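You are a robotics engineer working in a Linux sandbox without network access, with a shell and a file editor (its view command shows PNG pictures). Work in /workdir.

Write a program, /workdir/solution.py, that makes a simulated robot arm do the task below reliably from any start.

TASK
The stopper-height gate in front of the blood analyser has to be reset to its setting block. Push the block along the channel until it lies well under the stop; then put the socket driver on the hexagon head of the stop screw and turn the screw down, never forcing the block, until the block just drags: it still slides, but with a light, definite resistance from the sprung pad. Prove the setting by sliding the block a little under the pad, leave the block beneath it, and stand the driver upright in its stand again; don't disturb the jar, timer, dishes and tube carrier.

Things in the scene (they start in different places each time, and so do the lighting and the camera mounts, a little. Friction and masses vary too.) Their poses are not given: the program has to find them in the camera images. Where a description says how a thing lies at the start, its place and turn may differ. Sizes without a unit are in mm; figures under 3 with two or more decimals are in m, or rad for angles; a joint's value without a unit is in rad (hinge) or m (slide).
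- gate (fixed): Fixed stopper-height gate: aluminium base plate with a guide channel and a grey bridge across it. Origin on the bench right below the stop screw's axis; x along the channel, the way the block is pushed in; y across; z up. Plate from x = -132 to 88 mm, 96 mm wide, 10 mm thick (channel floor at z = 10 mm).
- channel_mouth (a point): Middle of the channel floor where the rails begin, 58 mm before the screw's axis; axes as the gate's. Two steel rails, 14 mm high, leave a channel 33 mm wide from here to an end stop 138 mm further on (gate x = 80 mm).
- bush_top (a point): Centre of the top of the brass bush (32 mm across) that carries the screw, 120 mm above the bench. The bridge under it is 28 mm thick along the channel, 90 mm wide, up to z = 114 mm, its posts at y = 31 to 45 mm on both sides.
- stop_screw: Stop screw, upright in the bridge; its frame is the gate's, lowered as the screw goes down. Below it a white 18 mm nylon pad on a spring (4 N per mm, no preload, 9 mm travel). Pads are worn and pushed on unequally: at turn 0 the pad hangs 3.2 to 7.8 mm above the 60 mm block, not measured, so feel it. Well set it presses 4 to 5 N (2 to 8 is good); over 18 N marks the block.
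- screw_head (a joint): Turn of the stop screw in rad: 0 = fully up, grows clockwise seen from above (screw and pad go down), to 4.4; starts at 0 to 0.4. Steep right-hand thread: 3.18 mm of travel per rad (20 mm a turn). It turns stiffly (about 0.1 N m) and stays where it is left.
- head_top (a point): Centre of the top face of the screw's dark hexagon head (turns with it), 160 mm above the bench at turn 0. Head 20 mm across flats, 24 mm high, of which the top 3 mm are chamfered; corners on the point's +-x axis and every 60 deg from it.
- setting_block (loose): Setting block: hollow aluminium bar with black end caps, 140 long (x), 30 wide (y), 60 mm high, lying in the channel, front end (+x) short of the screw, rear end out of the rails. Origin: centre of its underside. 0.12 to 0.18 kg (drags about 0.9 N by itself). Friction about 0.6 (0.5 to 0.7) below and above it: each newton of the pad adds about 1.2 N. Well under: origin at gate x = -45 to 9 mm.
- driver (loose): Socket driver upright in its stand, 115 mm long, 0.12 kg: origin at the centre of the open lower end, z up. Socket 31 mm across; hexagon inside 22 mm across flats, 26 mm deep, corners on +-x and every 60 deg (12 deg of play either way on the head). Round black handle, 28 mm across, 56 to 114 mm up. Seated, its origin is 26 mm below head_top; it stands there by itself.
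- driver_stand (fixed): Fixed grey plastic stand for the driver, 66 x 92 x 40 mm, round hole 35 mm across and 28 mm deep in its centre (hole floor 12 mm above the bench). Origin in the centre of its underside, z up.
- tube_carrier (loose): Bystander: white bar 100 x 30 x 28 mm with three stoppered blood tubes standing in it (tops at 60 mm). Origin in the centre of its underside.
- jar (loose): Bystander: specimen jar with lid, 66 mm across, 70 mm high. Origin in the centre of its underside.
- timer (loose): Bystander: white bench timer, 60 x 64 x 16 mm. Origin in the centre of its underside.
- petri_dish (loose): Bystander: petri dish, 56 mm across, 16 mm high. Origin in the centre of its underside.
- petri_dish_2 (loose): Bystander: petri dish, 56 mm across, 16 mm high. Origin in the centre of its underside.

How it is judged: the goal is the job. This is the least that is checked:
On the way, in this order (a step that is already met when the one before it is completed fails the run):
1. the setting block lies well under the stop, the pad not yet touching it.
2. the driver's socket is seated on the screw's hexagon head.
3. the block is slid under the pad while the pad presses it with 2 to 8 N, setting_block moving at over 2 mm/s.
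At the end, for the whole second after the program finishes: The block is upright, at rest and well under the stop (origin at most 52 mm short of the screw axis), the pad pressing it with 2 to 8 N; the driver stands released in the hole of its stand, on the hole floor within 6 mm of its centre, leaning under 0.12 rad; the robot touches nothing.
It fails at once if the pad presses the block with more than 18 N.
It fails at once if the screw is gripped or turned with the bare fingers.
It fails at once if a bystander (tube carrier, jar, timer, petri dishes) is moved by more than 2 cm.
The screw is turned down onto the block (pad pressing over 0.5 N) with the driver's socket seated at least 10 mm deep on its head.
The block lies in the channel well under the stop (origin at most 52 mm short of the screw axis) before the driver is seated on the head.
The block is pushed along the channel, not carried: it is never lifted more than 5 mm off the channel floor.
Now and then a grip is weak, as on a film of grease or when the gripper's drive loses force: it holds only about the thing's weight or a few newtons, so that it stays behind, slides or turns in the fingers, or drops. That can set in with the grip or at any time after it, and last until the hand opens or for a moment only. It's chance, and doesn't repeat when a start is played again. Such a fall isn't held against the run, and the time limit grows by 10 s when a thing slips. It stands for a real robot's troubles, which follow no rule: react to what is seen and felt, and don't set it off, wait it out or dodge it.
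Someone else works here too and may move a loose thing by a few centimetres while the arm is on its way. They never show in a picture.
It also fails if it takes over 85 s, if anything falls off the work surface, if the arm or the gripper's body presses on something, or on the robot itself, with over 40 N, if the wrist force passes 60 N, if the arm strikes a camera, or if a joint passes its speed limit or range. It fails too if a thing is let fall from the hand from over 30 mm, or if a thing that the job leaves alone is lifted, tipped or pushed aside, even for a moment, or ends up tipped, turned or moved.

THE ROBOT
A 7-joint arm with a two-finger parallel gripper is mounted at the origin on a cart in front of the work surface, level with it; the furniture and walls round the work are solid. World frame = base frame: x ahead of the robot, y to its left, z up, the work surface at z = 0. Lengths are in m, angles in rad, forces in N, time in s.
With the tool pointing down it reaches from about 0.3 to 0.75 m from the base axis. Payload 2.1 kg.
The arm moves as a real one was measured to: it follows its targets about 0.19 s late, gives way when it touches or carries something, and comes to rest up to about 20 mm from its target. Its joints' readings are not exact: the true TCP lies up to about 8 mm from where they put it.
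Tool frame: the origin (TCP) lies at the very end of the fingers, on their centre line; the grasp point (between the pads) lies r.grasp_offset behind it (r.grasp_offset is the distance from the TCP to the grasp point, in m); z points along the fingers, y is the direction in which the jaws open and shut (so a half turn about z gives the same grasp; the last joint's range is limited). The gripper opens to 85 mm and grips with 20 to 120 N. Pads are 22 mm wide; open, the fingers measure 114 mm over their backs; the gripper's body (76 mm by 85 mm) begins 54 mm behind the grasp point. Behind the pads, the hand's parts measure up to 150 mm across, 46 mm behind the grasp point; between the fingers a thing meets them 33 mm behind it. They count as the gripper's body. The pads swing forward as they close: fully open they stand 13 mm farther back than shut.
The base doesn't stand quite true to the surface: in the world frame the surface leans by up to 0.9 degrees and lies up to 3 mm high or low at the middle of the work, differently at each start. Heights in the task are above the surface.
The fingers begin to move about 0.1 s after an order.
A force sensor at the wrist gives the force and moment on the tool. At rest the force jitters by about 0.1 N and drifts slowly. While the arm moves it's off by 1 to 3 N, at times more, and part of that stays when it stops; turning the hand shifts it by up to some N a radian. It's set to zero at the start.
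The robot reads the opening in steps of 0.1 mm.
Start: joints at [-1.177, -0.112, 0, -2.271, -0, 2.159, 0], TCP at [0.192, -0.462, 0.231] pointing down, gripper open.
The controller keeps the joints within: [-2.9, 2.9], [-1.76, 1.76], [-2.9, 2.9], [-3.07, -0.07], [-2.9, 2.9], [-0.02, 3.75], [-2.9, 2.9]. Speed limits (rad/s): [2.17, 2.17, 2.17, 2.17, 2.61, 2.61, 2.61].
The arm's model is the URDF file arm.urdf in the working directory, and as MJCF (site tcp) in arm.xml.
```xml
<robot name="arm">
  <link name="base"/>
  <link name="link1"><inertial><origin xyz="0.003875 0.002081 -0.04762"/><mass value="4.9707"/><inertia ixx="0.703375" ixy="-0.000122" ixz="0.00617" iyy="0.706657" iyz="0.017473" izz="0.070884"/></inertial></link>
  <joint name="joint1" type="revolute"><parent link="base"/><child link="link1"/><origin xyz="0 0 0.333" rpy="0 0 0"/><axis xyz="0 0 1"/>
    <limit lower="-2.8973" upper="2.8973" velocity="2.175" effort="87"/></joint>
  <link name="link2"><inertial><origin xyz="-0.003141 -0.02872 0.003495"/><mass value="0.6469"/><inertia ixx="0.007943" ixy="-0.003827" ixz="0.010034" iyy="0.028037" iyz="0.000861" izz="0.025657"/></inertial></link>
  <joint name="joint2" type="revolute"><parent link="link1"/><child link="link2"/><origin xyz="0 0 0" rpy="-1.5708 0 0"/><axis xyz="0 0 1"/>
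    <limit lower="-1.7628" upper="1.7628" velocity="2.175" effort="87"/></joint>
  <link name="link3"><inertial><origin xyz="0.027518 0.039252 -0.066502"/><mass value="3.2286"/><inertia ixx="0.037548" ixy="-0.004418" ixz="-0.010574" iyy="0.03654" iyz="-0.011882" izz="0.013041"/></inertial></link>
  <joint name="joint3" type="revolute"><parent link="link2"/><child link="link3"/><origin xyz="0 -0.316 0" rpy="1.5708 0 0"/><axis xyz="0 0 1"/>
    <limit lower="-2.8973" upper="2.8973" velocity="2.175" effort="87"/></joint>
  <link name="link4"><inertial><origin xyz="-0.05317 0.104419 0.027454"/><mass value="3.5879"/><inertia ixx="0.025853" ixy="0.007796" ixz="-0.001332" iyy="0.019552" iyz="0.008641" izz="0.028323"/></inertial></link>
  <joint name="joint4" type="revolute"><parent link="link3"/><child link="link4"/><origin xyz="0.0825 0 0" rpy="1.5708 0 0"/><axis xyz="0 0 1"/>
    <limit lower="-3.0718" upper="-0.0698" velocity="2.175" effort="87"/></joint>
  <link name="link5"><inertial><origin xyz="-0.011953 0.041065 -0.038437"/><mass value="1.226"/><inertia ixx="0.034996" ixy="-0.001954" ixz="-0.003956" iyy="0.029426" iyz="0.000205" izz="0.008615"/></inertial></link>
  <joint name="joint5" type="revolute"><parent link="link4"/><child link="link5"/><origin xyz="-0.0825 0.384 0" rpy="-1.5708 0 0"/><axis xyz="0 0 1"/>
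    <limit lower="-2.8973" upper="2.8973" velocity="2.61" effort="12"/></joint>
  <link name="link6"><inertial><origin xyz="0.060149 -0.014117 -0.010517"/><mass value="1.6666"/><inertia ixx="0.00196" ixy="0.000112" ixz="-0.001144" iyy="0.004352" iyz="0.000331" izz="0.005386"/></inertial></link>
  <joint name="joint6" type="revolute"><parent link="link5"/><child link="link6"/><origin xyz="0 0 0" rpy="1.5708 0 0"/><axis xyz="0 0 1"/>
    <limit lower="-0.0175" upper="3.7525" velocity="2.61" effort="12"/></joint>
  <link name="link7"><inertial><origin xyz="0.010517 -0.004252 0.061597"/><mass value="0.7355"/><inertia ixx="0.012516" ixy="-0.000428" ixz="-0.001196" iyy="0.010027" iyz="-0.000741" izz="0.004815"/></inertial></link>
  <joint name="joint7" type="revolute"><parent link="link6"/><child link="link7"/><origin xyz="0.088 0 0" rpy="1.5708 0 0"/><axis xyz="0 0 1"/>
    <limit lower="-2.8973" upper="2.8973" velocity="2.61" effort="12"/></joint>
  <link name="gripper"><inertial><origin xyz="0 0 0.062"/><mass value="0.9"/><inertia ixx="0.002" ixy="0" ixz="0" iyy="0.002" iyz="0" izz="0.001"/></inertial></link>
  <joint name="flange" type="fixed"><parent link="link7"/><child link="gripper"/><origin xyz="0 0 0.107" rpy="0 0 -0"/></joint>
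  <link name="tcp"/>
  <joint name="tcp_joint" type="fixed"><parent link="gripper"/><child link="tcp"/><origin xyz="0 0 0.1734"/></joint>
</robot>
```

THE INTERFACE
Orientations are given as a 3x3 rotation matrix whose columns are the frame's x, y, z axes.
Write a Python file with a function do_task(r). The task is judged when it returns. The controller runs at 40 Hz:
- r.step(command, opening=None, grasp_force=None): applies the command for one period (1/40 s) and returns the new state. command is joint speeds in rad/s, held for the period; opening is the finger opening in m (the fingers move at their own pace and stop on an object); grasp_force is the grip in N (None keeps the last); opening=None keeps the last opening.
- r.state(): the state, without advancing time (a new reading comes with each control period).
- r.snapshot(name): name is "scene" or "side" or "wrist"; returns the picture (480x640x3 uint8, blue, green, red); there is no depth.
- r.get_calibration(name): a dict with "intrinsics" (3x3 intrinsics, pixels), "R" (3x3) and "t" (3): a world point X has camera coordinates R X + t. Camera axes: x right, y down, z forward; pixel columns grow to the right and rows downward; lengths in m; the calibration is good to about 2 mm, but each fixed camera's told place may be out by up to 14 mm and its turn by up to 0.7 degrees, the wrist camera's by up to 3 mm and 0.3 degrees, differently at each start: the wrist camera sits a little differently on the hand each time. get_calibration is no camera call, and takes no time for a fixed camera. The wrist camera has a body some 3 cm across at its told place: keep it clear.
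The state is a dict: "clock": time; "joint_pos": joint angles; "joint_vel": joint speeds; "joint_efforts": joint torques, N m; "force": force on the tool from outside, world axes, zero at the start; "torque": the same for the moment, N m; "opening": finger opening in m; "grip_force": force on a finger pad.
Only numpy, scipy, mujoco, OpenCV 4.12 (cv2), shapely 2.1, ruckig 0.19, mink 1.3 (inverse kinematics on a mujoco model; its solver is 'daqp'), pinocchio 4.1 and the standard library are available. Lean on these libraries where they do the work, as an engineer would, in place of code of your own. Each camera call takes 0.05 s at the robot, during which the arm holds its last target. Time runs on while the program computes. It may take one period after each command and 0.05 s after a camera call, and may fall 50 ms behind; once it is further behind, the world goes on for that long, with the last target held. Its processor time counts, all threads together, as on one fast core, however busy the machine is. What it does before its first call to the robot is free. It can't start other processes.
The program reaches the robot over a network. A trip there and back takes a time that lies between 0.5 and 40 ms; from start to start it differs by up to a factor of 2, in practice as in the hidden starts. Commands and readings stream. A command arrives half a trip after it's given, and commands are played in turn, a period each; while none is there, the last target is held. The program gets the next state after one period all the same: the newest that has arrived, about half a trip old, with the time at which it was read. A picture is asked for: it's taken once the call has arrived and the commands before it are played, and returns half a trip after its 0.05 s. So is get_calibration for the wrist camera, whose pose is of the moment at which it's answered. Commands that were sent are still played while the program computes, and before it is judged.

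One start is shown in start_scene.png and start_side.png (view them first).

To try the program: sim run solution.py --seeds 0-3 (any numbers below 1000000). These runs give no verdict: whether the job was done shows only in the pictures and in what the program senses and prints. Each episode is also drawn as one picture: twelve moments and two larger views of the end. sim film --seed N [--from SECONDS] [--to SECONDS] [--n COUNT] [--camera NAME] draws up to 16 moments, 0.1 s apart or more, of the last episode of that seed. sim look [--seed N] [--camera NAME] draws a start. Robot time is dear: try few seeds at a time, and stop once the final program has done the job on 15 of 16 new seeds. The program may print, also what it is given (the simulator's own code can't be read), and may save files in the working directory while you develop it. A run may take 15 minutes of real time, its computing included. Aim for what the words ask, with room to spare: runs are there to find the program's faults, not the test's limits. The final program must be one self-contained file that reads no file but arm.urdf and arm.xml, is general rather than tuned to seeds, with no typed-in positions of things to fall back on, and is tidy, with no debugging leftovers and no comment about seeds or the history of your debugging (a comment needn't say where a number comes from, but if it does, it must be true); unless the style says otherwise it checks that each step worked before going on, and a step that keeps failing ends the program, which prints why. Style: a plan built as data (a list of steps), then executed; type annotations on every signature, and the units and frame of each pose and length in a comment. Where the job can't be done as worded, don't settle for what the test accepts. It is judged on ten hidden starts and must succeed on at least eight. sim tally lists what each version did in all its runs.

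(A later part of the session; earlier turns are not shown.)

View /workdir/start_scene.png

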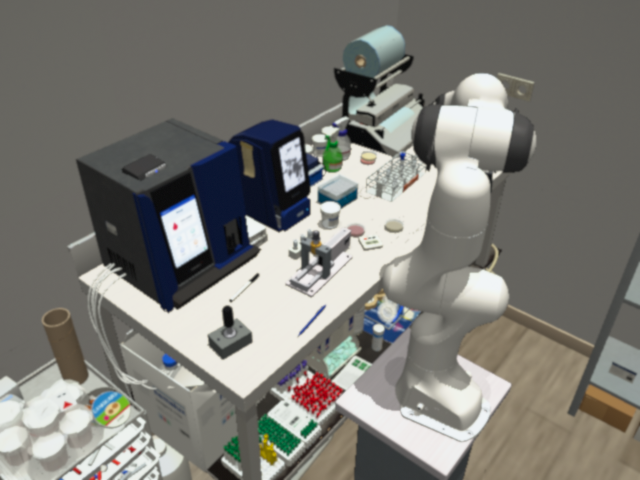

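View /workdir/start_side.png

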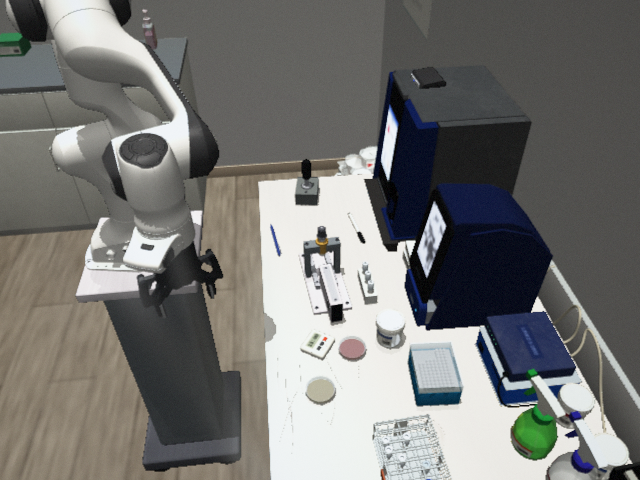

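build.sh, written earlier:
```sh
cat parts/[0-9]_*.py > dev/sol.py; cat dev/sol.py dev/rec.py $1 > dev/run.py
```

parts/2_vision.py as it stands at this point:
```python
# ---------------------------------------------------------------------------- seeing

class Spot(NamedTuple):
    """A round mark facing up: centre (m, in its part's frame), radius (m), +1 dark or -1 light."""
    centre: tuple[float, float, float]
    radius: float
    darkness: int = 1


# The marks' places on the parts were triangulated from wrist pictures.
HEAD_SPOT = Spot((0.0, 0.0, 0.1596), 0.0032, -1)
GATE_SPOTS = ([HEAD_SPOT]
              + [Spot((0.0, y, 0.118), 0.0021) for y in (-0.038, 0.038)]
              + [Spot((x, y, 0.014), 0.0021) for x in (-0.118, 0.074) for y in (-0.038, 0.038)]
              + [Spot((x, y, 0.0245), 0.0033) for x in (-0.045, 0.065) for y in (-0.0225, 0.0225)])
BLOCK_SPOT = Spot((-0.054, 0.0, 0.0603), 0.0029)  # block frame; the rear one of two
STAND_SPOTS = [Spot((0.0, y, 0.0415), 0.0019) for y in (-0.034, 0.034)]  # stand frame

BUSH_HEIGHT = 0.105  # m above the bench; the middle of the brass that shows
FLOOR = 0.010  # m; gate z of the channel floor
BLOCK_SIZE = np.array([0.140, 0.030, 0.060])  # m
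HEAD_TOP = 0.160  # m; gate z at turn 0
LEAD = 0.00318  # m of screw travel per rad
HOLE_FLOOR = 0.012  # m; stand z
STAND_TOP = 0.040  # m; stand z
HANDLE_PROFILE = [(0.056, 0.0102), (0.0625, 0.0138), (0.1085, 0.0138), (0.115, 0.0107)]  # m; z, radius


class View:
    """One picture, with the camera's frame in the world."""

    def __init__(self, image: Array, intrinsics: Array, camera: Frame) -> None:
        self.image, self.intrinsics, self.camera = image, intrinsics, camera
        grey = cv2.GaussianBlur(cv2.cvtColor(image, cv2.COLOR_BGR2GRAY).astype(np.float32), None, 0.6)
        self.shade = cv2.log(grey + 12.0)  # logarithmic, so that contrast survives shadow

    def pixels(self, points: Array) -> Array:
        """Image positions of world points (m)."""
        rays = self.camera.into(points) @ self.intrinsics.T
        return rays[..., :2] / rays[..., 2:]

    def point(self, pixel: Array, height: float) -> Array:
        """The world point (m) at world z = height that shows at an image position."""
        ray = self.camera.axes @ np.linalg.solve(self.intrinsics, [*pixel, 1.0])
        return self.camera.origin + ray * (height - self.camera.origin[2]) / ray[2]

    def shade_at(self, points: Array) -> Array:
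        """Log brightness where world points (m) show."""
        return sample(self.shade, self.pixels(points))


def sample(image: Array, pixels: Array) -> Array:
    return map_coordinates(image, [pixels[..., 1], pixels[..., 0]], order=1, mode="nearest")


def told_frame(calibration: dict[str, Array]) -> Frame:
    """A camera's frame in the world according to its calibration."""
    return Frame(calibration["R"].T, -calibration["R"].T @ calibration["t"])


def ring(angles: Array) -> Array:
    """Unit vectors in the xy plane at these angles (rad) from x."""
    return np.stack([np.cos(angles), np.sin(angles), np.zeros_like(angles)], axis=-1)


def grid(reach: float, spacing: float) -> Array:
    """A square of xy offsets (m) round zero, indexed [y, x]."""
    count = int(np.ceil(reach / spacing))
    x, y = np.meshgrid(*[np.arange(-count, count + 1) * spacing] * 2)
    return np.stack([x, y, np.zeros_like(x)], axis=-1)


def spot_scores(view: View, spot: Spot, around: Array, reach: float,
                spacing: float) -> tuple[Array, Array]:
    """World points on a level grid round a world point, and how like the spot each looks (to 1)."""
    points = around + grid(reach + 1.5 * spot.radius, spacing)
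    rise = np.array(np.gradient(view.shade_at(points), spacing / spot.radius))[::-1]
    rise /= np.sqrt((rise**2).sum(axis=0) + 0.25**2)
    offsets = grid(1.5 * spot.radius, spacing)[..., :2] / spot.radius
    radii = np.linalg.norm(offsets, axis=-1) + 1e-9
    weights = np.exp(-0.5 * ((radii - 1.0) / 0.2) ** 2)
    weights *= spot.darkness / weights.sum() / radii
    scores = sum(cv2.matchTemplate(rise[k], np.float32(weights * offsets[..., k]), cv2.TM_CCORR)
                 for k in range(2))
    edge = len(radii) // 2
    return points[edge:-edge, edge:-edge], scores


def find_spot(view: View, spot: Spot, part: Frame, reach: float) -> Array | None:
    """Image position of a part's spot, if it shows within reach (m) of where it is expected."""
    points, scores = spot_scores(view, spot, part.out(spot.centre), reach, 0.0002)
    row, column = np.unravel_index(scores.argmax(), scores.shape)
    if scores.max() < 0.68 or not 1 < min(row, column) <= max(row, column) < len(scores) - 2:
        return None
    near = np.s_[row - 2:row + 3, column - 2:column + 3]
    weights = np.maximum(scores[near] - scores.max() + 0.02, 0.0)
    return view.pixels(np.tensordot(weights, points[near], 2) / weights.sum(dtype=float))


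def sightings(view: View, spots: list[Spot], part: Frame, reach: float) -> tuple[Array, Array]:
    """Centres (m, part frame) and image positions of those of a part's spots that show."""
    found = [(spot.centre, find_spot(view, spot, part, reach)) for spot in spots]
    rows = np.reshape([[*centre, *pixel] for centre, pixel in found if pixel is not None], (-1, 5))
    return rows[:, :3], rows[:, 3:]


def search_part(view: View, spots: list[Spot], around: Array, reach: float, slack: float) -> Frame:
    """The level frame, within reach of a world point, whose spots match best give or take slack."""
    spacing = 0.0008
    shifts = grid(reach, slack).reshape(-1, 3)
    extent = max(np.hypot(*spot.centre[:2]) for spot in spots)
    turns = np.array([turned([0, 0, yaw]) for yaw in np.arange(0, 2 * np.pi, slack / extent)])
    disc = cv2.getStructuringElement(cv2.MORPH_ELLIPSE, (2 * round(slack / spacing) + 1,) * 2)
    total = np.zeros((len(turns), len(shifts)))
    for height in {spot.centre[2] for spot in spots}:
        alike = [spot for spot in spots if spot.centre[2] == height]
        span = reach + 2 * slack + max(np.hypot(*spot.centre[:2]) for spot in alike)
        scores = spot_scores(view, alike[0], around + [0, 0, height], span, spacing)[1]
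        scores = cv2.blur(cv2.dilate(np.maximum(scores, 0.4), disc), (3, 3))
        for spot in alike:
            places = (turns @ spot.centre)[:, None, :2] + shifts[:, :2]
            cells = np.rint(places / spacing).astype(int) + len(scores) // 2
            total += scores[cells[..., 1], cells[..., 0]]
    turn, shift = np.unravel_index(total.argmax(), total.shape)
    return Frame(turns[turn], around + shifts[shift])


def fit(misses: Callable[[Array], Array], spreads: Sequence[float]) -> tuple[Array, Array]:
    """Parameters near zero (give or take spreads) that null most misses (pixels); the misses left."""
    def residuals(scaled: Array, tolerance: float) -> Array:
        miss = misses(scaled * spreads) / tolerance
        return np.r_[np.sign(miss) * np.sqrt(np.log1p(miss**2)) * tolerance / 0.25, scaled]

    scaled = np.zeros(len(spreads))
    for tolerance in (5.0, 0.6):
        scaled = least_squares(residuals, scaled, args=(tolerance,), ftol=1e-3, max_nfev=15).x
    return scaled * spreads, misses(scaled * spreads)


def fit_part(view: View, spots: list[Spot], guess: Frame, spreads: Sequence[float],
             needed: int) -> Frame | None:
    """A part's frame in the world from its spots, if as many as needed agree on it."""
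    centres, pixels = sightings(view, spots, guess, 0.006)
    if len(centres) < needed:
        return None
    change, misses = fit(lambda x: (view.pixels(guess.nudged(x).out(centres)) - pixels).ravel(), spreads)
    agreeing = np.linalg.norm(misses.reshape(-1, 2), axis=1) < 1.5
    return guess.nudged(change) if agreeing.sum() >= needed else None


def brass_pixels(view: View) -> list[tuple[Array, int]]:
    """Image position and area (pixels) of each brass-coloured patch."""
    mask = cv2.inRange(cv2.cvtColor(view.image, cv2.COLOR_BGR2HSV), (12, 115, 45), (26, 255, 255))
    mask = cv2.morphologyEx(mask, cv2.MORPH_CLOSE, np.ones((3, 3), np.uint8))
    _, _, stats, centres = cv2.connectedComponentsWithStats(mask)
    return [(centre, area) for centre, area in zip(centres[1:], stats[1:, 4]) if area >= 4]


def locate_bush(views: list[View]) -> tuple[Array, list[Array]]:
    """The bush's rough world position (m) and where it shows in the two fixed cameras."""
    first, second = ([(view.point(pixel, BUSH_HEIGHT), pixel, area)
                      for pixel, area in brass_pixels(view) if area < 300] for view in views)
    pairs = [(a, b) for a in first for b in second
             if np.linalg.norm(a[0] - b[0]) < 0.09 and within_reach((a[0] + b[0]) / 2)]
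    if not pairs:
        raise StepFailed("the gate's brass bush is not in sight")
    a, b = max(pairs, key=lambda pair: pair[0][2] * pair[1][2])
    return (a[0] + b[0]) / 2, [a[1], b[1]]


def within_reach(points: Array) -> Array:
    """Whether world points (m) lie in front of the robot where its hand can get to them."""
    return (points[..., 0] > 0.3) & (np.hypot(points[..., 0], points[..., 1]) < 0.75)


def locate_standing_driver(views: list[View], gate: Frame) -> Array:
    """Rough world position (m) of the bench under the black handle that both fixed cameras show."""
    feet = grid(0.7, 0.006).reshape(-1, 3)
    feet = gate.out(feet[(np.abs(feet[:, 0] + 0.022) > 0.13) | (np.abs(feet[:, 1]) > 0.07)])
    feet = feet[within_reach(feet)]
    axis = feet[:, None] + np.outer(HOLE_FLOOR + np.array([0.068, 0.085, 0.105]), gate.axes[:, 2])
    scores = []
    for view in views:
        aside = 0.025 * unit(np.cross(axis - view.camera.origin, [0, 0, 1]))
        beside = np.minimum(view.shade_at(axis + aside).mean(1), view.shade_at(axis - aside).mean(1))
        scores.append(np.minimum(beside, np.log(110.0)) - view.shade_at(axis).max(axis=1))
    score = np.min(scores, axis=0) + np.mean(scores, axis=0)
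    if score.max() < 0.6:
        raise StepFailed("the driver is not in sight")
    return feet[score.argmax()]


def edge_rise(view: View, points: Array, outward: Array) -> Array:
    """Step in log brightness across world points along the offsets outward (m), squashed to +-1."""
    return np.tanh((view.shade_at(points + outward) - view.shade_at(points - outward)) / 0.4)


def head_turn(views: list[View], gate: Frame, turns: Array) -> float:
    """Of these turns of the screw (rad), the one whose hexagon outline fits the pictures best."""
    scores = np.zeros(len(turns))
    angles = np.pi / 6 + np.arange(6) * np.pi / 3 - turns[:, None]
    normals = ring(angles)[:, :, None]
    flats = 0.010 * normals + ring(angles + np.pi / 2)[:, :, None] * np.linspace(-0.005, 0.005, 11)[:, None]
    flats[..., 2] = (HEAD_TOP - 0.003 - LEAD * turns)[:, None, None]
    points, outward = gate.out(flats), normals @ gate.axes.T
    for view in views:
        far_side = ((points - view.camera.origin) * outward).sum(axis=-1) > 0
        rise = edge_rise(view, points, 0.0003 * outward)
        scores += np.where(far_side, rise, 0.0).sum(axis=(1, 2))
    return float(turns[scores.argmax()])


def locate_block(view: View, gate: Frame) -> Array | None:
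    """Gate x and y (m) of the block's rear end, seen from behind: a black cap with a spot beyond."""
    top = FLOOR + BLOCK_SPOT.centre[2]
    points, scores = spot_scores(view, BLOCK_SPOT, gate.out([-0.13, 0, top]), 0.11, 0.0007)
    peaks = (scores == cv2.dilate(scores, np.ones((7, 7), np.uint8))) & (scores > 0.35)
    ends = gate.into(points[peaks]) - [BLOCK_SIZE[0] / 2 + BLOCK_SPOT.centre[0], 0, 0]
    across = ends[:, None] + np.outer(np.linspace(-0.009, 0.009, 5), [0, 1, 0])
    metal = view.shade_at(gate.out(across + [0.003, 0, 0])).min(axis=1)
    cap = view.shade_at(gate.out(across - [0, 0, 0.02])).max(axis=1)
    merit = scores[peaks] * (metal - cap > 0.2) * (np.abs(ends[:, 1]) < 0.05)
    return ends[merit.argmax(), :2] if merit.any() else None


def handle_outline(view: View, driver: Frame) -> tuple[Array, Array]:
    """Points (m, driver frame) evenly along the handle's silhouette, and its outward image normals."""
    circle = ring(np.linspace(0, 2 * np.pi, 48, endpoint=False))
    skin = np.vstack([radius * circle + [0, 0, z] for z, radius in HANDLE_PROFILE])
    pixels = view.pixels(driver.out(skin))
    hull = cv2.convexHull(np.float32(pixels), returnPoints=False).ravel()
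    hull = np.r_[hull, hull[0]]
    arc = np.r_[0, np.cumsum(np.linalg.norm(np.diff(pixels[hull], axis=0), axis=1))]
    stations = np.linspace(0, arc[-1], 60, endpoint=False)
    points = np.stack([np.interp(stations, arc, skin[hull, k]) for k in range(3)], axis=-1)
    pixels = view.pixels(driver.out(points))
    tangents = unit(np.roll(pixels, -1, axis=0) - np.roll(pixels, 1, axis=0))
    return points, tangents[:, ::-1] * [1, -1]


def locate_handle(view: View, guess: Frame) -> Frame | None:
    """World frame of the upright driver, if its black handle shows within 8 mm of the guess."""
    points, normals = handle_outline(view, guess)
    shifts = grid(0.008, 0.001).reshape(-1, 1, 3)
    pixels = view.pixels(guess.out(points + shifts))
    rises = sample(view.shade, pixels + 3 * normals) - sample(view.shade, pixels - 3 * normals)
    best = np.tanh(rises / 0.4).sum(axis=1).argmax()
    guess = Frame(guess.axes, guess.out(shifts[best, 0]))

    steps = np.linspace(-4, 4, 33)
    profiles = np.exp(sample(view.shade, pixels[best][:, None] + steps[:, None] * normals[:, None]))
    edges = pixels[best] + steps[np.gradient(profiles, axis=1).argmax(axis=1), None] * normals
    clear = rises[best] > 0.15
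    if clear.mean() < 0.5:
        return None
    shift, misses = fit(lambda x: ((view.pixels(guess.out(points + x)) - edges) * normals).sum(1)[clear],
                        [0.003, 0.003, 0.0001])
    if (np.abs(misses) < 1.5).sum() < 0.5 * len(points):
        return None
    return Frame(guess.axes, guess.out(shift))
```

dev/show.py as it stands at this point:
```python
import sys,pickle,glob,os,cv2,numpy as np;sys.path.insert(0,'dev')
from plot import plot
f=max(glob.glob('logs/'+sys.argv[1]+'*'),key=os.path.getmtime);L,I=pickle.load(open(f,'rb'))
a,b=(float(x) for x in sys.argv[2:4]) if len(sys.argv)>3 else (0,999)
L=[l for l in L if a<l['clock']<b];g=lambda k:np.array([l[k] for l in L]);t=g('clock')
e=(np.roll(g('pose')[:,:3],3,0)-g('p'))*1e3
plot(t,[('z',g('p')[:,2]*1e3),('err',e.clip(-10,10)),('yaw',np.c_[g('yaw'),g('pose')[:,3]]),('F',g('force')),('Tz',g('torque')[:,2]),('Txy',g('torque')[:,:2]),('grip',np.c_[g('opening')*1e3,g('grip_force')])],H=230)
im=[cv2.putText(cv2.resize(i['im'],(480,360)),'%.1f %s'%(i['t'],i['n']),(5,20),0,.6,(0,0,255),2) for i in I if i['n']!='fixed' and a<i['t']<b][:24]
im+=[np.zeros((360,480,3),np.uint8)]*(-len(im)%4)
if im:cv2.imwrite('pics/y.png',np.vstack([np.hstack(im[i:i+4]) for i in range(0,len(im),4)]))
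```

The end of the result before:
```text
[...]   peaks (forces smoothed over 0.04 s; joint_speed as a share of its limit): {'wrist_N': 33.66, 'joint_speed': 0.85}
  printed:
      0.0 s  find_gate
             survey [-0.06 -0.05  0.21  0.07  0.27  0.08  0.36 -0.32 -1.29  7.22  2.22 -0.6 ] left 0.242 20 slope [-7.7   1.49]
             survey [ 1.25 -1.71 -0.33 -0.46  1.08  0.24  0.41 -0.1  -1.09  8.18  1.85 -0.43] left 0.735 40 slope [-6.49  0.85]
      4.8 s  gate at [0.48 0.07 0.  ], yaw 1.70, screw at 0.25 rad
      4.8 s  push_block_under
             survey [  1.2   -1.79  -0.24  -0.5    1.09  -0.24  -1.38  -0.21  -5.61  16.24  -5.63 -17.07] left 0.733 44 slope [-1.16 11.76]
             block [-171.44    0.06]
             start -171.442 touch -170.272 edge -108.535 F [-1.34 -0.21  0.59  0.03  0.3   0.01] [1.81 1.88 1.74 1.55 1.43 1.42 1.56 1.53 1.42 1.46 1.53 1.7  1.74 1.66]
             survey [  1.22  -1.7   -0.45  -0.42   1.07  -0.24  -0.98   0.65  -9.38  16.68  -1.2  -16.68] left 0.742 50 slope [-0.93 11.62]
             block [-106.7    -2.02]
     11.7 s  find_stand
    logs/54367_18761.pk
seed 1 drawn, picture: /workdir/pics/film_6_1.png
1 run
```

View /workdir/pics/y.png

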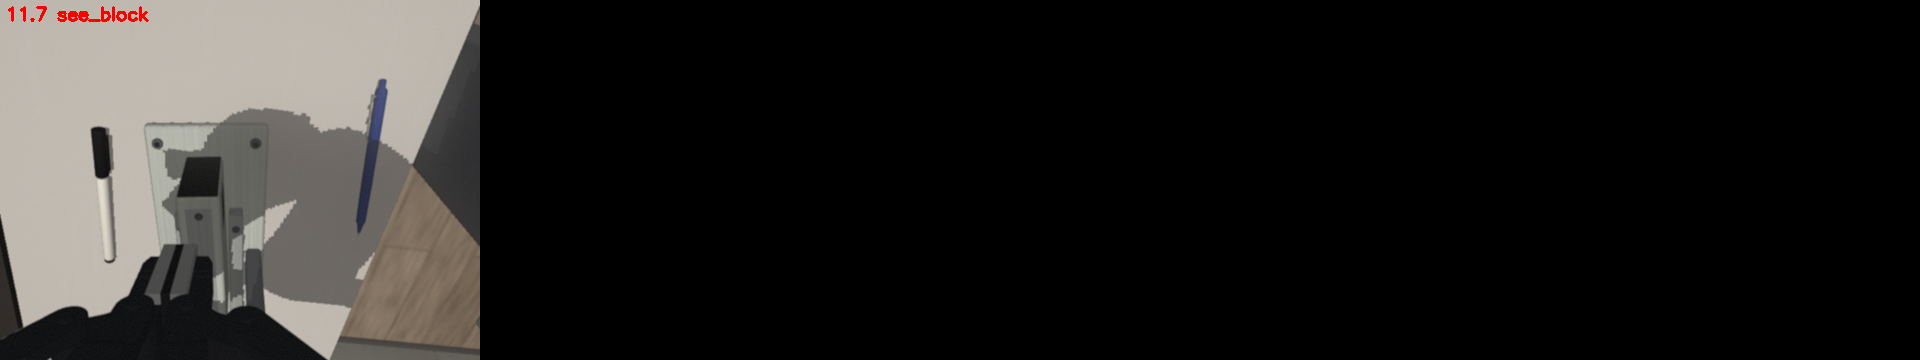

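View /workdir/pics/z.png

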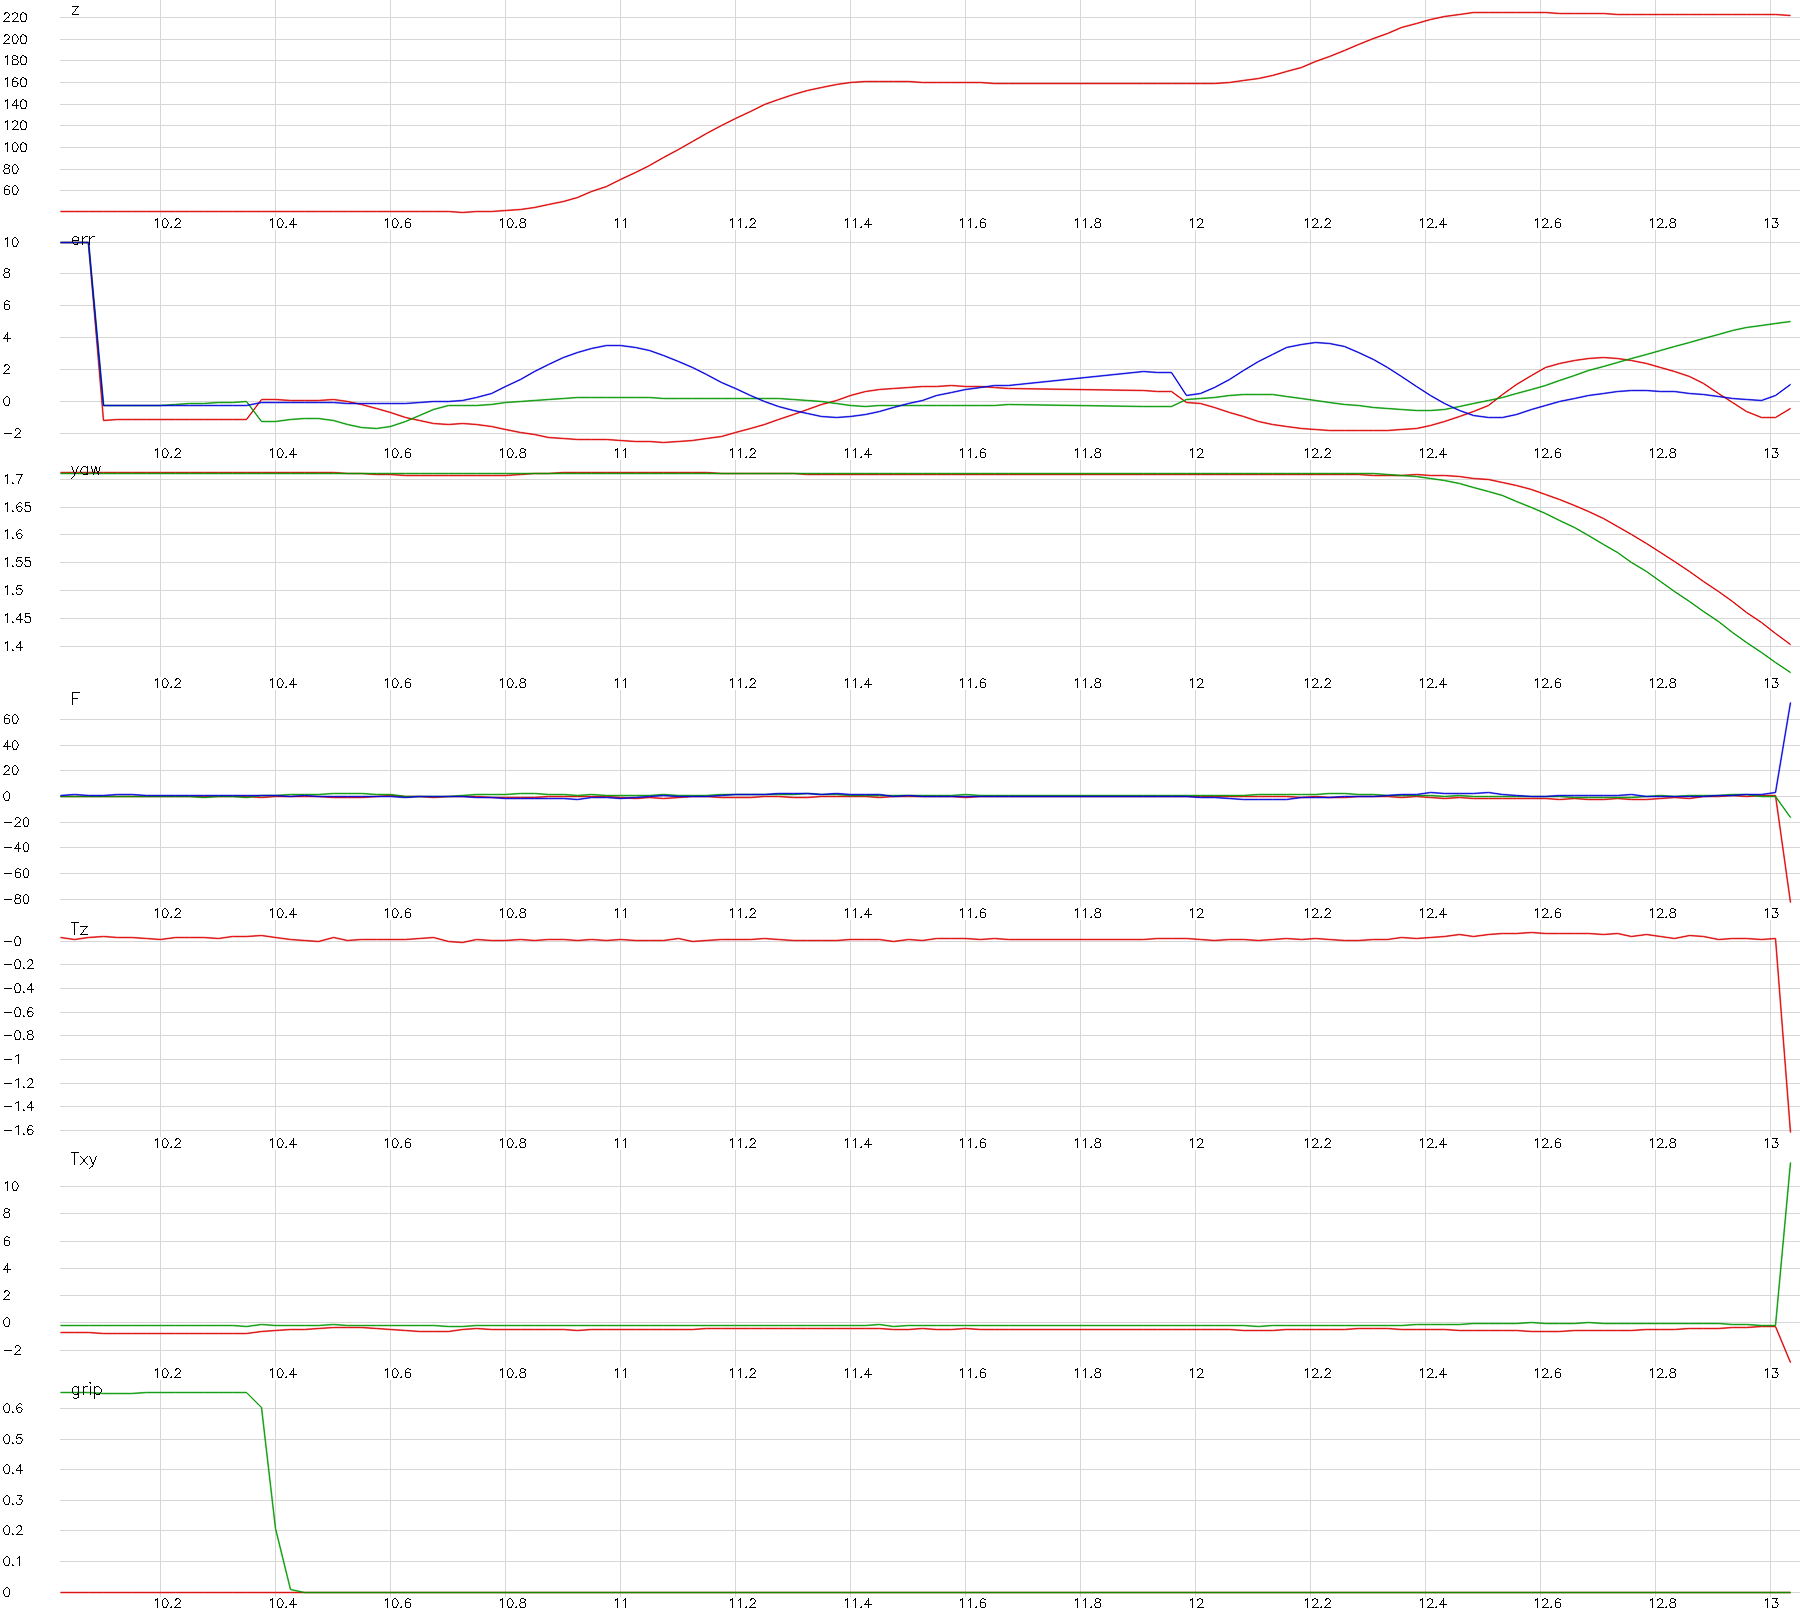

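```bash
cd /workdir; mkdir -p starts; cat > dev/e2.py <<'E'
import pickle,time
def do_task(r):
    pickle.dump([(r.snapshot(n),r.get_calibration(n)) for n in('side','scene')],open('starts/%d.pk'%(time.time()*1000),'wb'))
E
sim run dev/e2.py --seeds 3-18 | tail -1
python3 - <<'E'
s=open('parts/2_vision.py').read()
a=s.index("def locate_standing_driver");b=s.index("def edge_rise")
s=s[:a]+'''def locate_stand(views: list[View], gate: Frame) -> Array:
    """Rough world position (m) of the stand: a grey box on the light bench, under a black handle."""
    feet = grid(0.7, 0.005).reshape(-1, 3)
    feet = gate.out(feet[np.linalg.norm(feet, axis=1) > 0.08])
    feet = feet[within_reach(feet)][:, None]
    circle = ring(np.linspace(0, 2 * np.pi, 10, endpoint=False))
    axis = feet + np.outer(HOLE_FLOOR + np.array([0.068, 0.085, 0.105]), [0, 0, 1])
    scores = []
    for view in views:
        bench = np.median(view.shade_at(gate.out(0.12 * circle)))
        aside = 0.025 * unit(np.cross(axis - view.camera.origin, [0, 0, 1]))
        handle = view.shade_at(axis).max(axis=1)
        beside = np.minimum(view.shade_at(axis + aside).mean(1), view.shade_at(axis - aside).mean(1))
        box = np.median(view.shade_at(feet + 0.027 * circle + [0, 0, STAND_TOP]), axis=1)
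        around = np.sort(view.shade_at(feet + 0.075 * circle), axis=1)[:, -3]
        plausible = (around > bench - 0.2) & (box < bench - 0.25) & (handle < box - 0.2)
        scores.append(np.where(plausible, np.minimum(beside, box) - handle, -1.0))
    weaker = np.min(scores, axis=0)
    if weaker.max() < 0.25:
        raise StepFailed("the driver is not in sight in its stand")
    DBG('stand score', weaker.max(), weaker[np.linalg.norm(feet[:, 0] - feet[weaker.argmax(), 0], axis=1) > .04].max())
    return feet[np.argmax(weaker * np.max(scores, axis=0) * (weaker > 0)), 0]


'''+s[b:]
open('parts/2_vision.py','w').write(s)
E
sh dev/build.sh; cat > dev/v3.py <<'E'
exec(open('dev/ld.py').read())
DBG=print;out=[]
for f in sorted(glob.glob('starts/*')):
    F=[View(im,c['intrinsics'],told_frame(c)) for im,c in pickle.load(open(f,'rb'))]
    b,px=locate_bush(F);print(b*1e3,(F[0].point(px[0],b[2])-b)*2e3,[[a for p,a in brass_pixels(v) if within_reach(v.point(p,.105))] for v in F])
    for v,p in zip(F,px):v.camera=Frame(v.camera.axes,v.camera.origin+b-v.point(p,b[2]))
    t=time.time();s=locate_stand(F,Frame(np.eye(3),b*[1,1,0]));print(s*1e3,time.time()-t)
    for v in F:
        im=v.image.copy()
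        for P in(b,s+[0,0,.1]):cv2.circle(im,tuple(v.pixels(P).astype(int)),2,(0,0,255),-1)
        u,w=v.pixels((b+s)/2).astype(int);out.append(im[w-110:w+110,u-110:u+110])
cv2.imwrite('pics/y.png',np.vstack([np.hstack(out[i:i+8]) for i in range(0,32,8)]))
E
python3 dev/v3.py
```

View /workdir/pics/y.png

```text
16 run
[511.01   4.67 105.  ] [-22.95  13.15  -0.  ] [[np.int32(99)], [np.int32(74), np.int32(39), np.int32(47)]]
stand score 1.6358199 0.22906542
[446.01 184.67   0.  ] 0.14011192321777344
[531.27 -43.69 105.  ] [ -2.68 -26.96   0.  ] [[np.int32(85)], [np.int32(57), np.int32(44), np.int32(39), np.int32(4)]]
stand score 1.3883948 0.32990122
[551.27 221.31   0.  ] 0.1923971176147461
[520.57  11.67 105.  ] [-14.94  12.     0.  ] [[np.int32(81)], [np.int32(39), np.int32(41), np.int32(50), np.int32(5)]]
stand score 0.8666682 0.19044328
[445.57 201.67   0.  ] 0.15433287620544434
[ 510.89 -134.58  105.  ] [-13.11  -3.71   0.  ] [[np.int32(74)], [np.int32(34), np.int32(40), np.int32(40)]]
stand score 0.70914173 0.101760864
[480.89 110.42   0.  ] 0.11473250389099121
[ 458.67 -155.97  105.  ] [-10.51  31.03   0.  ] [[np.int32(11)], [np.int32(51), np.int32(111)]]
stand score 0.5781212 -0.011791229
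[453.67 174.03   0.  ] 0.18787789344787598
[463.11 -84.92 105.  ] [-4.65 -0.88  0.  ] [[np.int32(39)], [np.int32(60), np.int32(102)]]
stand score 1.045536 0.34796047
[498.11 155.08   0.  ] 0.20363616943359375
[507.57  99.64 105.  ] [ 5.91 15.49  0.  ] [[np.int32(42)], [np.int32(53), np.int32(41), np.int32(41), np.int32(5)]]
stand score 0.6559439 0.037265778
[387.57 144.64   0.  ] 0.2065882682800293
[ 452.61 -136.95  105.  ] [-26.3   -2.08   0.  ] [[np.int32(67)], [np.int32(52), np.int32(40), np.int32(48)]]
stand score 0.77155113 0.13721275
[457.61 218.05   0.  ] 0.1880943775177002
[495.77 -48.4  105.  ] [-25.8  11.8   0. ] [[np.int32(93)], [np.int32(65), np.int32(45), np.int32(40), np.int32(5)]]
stand score 1.3296542 0.37515712
[475.77 221.6    0.  ] 0.15041613578796387
[452.11   0.52 105.  ] [ 8.95 -0.79  0.  ] [[np.int32(64)], [np.int32(62), np.int32(4), np.int32(101), np.int32(5)]]
Traceback (most recent call last):
  File "/workdir/dev/v3.py", line 7, in <module>
    t=time.time();s=locate_stand(F,Frame(np.eye(3),b*[1,1,0]));print(s*1e3,time.time()-t)
                    ~~~~~~~~~~~~^^^^^^^^^^^^^^^^^^^^^^^^^^^^^^
  File "<string>", line 462, in locate_stand
StepFailed: the driver is not in sight in its stand
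```

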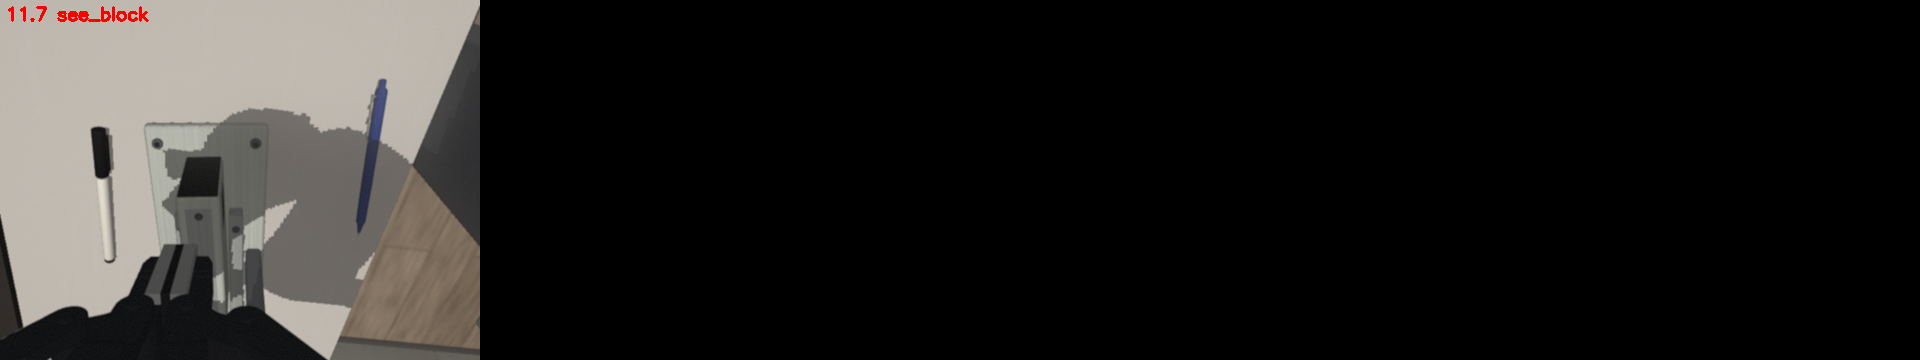

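```bash
cd /workdir; python3 - <<'E'
s=open('dev/v3.py').read()
s=s.replace("    t=time.time();s=locate_stand(F,Frame(np.eye(3),b*[1,1,0]));print(s*1e3,time.time()-t)","    try:t=time.time();s=locate_stand(F,Frame(np.eye(3),b*[1,1,0]));print(s*1e3,time.time()-t)\n    except StepFailed:print('FAIL');s=b+[0,.2,-.1]").replace("[[a for","[[int(a) for")
open('dev/v3.py','w').write(s)
E
python3 dev/v3.py | tail -22
```

View /workdir/pics/y.png

```text
stand score 1.3296542 0.37515712
[475.77 221.6    0.  ] 0.12749505043029785
[452.11   0.52 105.  ] [ 8.95 -0.79  0.  ] [[64], [62, 4, 101, 5]]
FAIL
[ 522.41 -144.51  105.  ] [-9.03 10.4   0.  ] [[91], [57, 39, 41, 5]]
stand score 1.4301989 0.23149657
[407.41 105.49   0.  ] 0.18852829933166504
[489.28   7.58 105.  ] [ -7.55 -39.22  -0.  ] [[93], [38, 22, 33, 9]]
stand score 0.5815878 0.18177938
[459.28 212.58   0.  ] 0.17473888397216797
[429.72 -69.24 105.  ] [ 15.34 -15.6    0.  ] [[94], [58, 5, 36, 32]]
stand score 1.5830047 0.31427884
[434.72 135.76   0.  ] 0.1712665557861328
[483.6  -77.59 105.  ] [ 10.79 -36.35   0.  ] [[99], [68, 62, 49]]
stand score 1.1654332 0.22572231
[408.6  102.41   0.  ] 0.19329118728637695
[ 522.68 -102.7   105.  ] [ 2.14 17.27  0.  ] [[97], [56, 103]]
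stand score 0.822207 0.17623615
[467.68 117.3    0.  ] 0.2426614761352539
[452.64 -59.1  105.  ] [-34.01 -20.86   0.  ] [[101], [75, 176]]
stand score 1.369535 0.31005597
[412.64 110.9    0.  ] 0.2038285732269287
```

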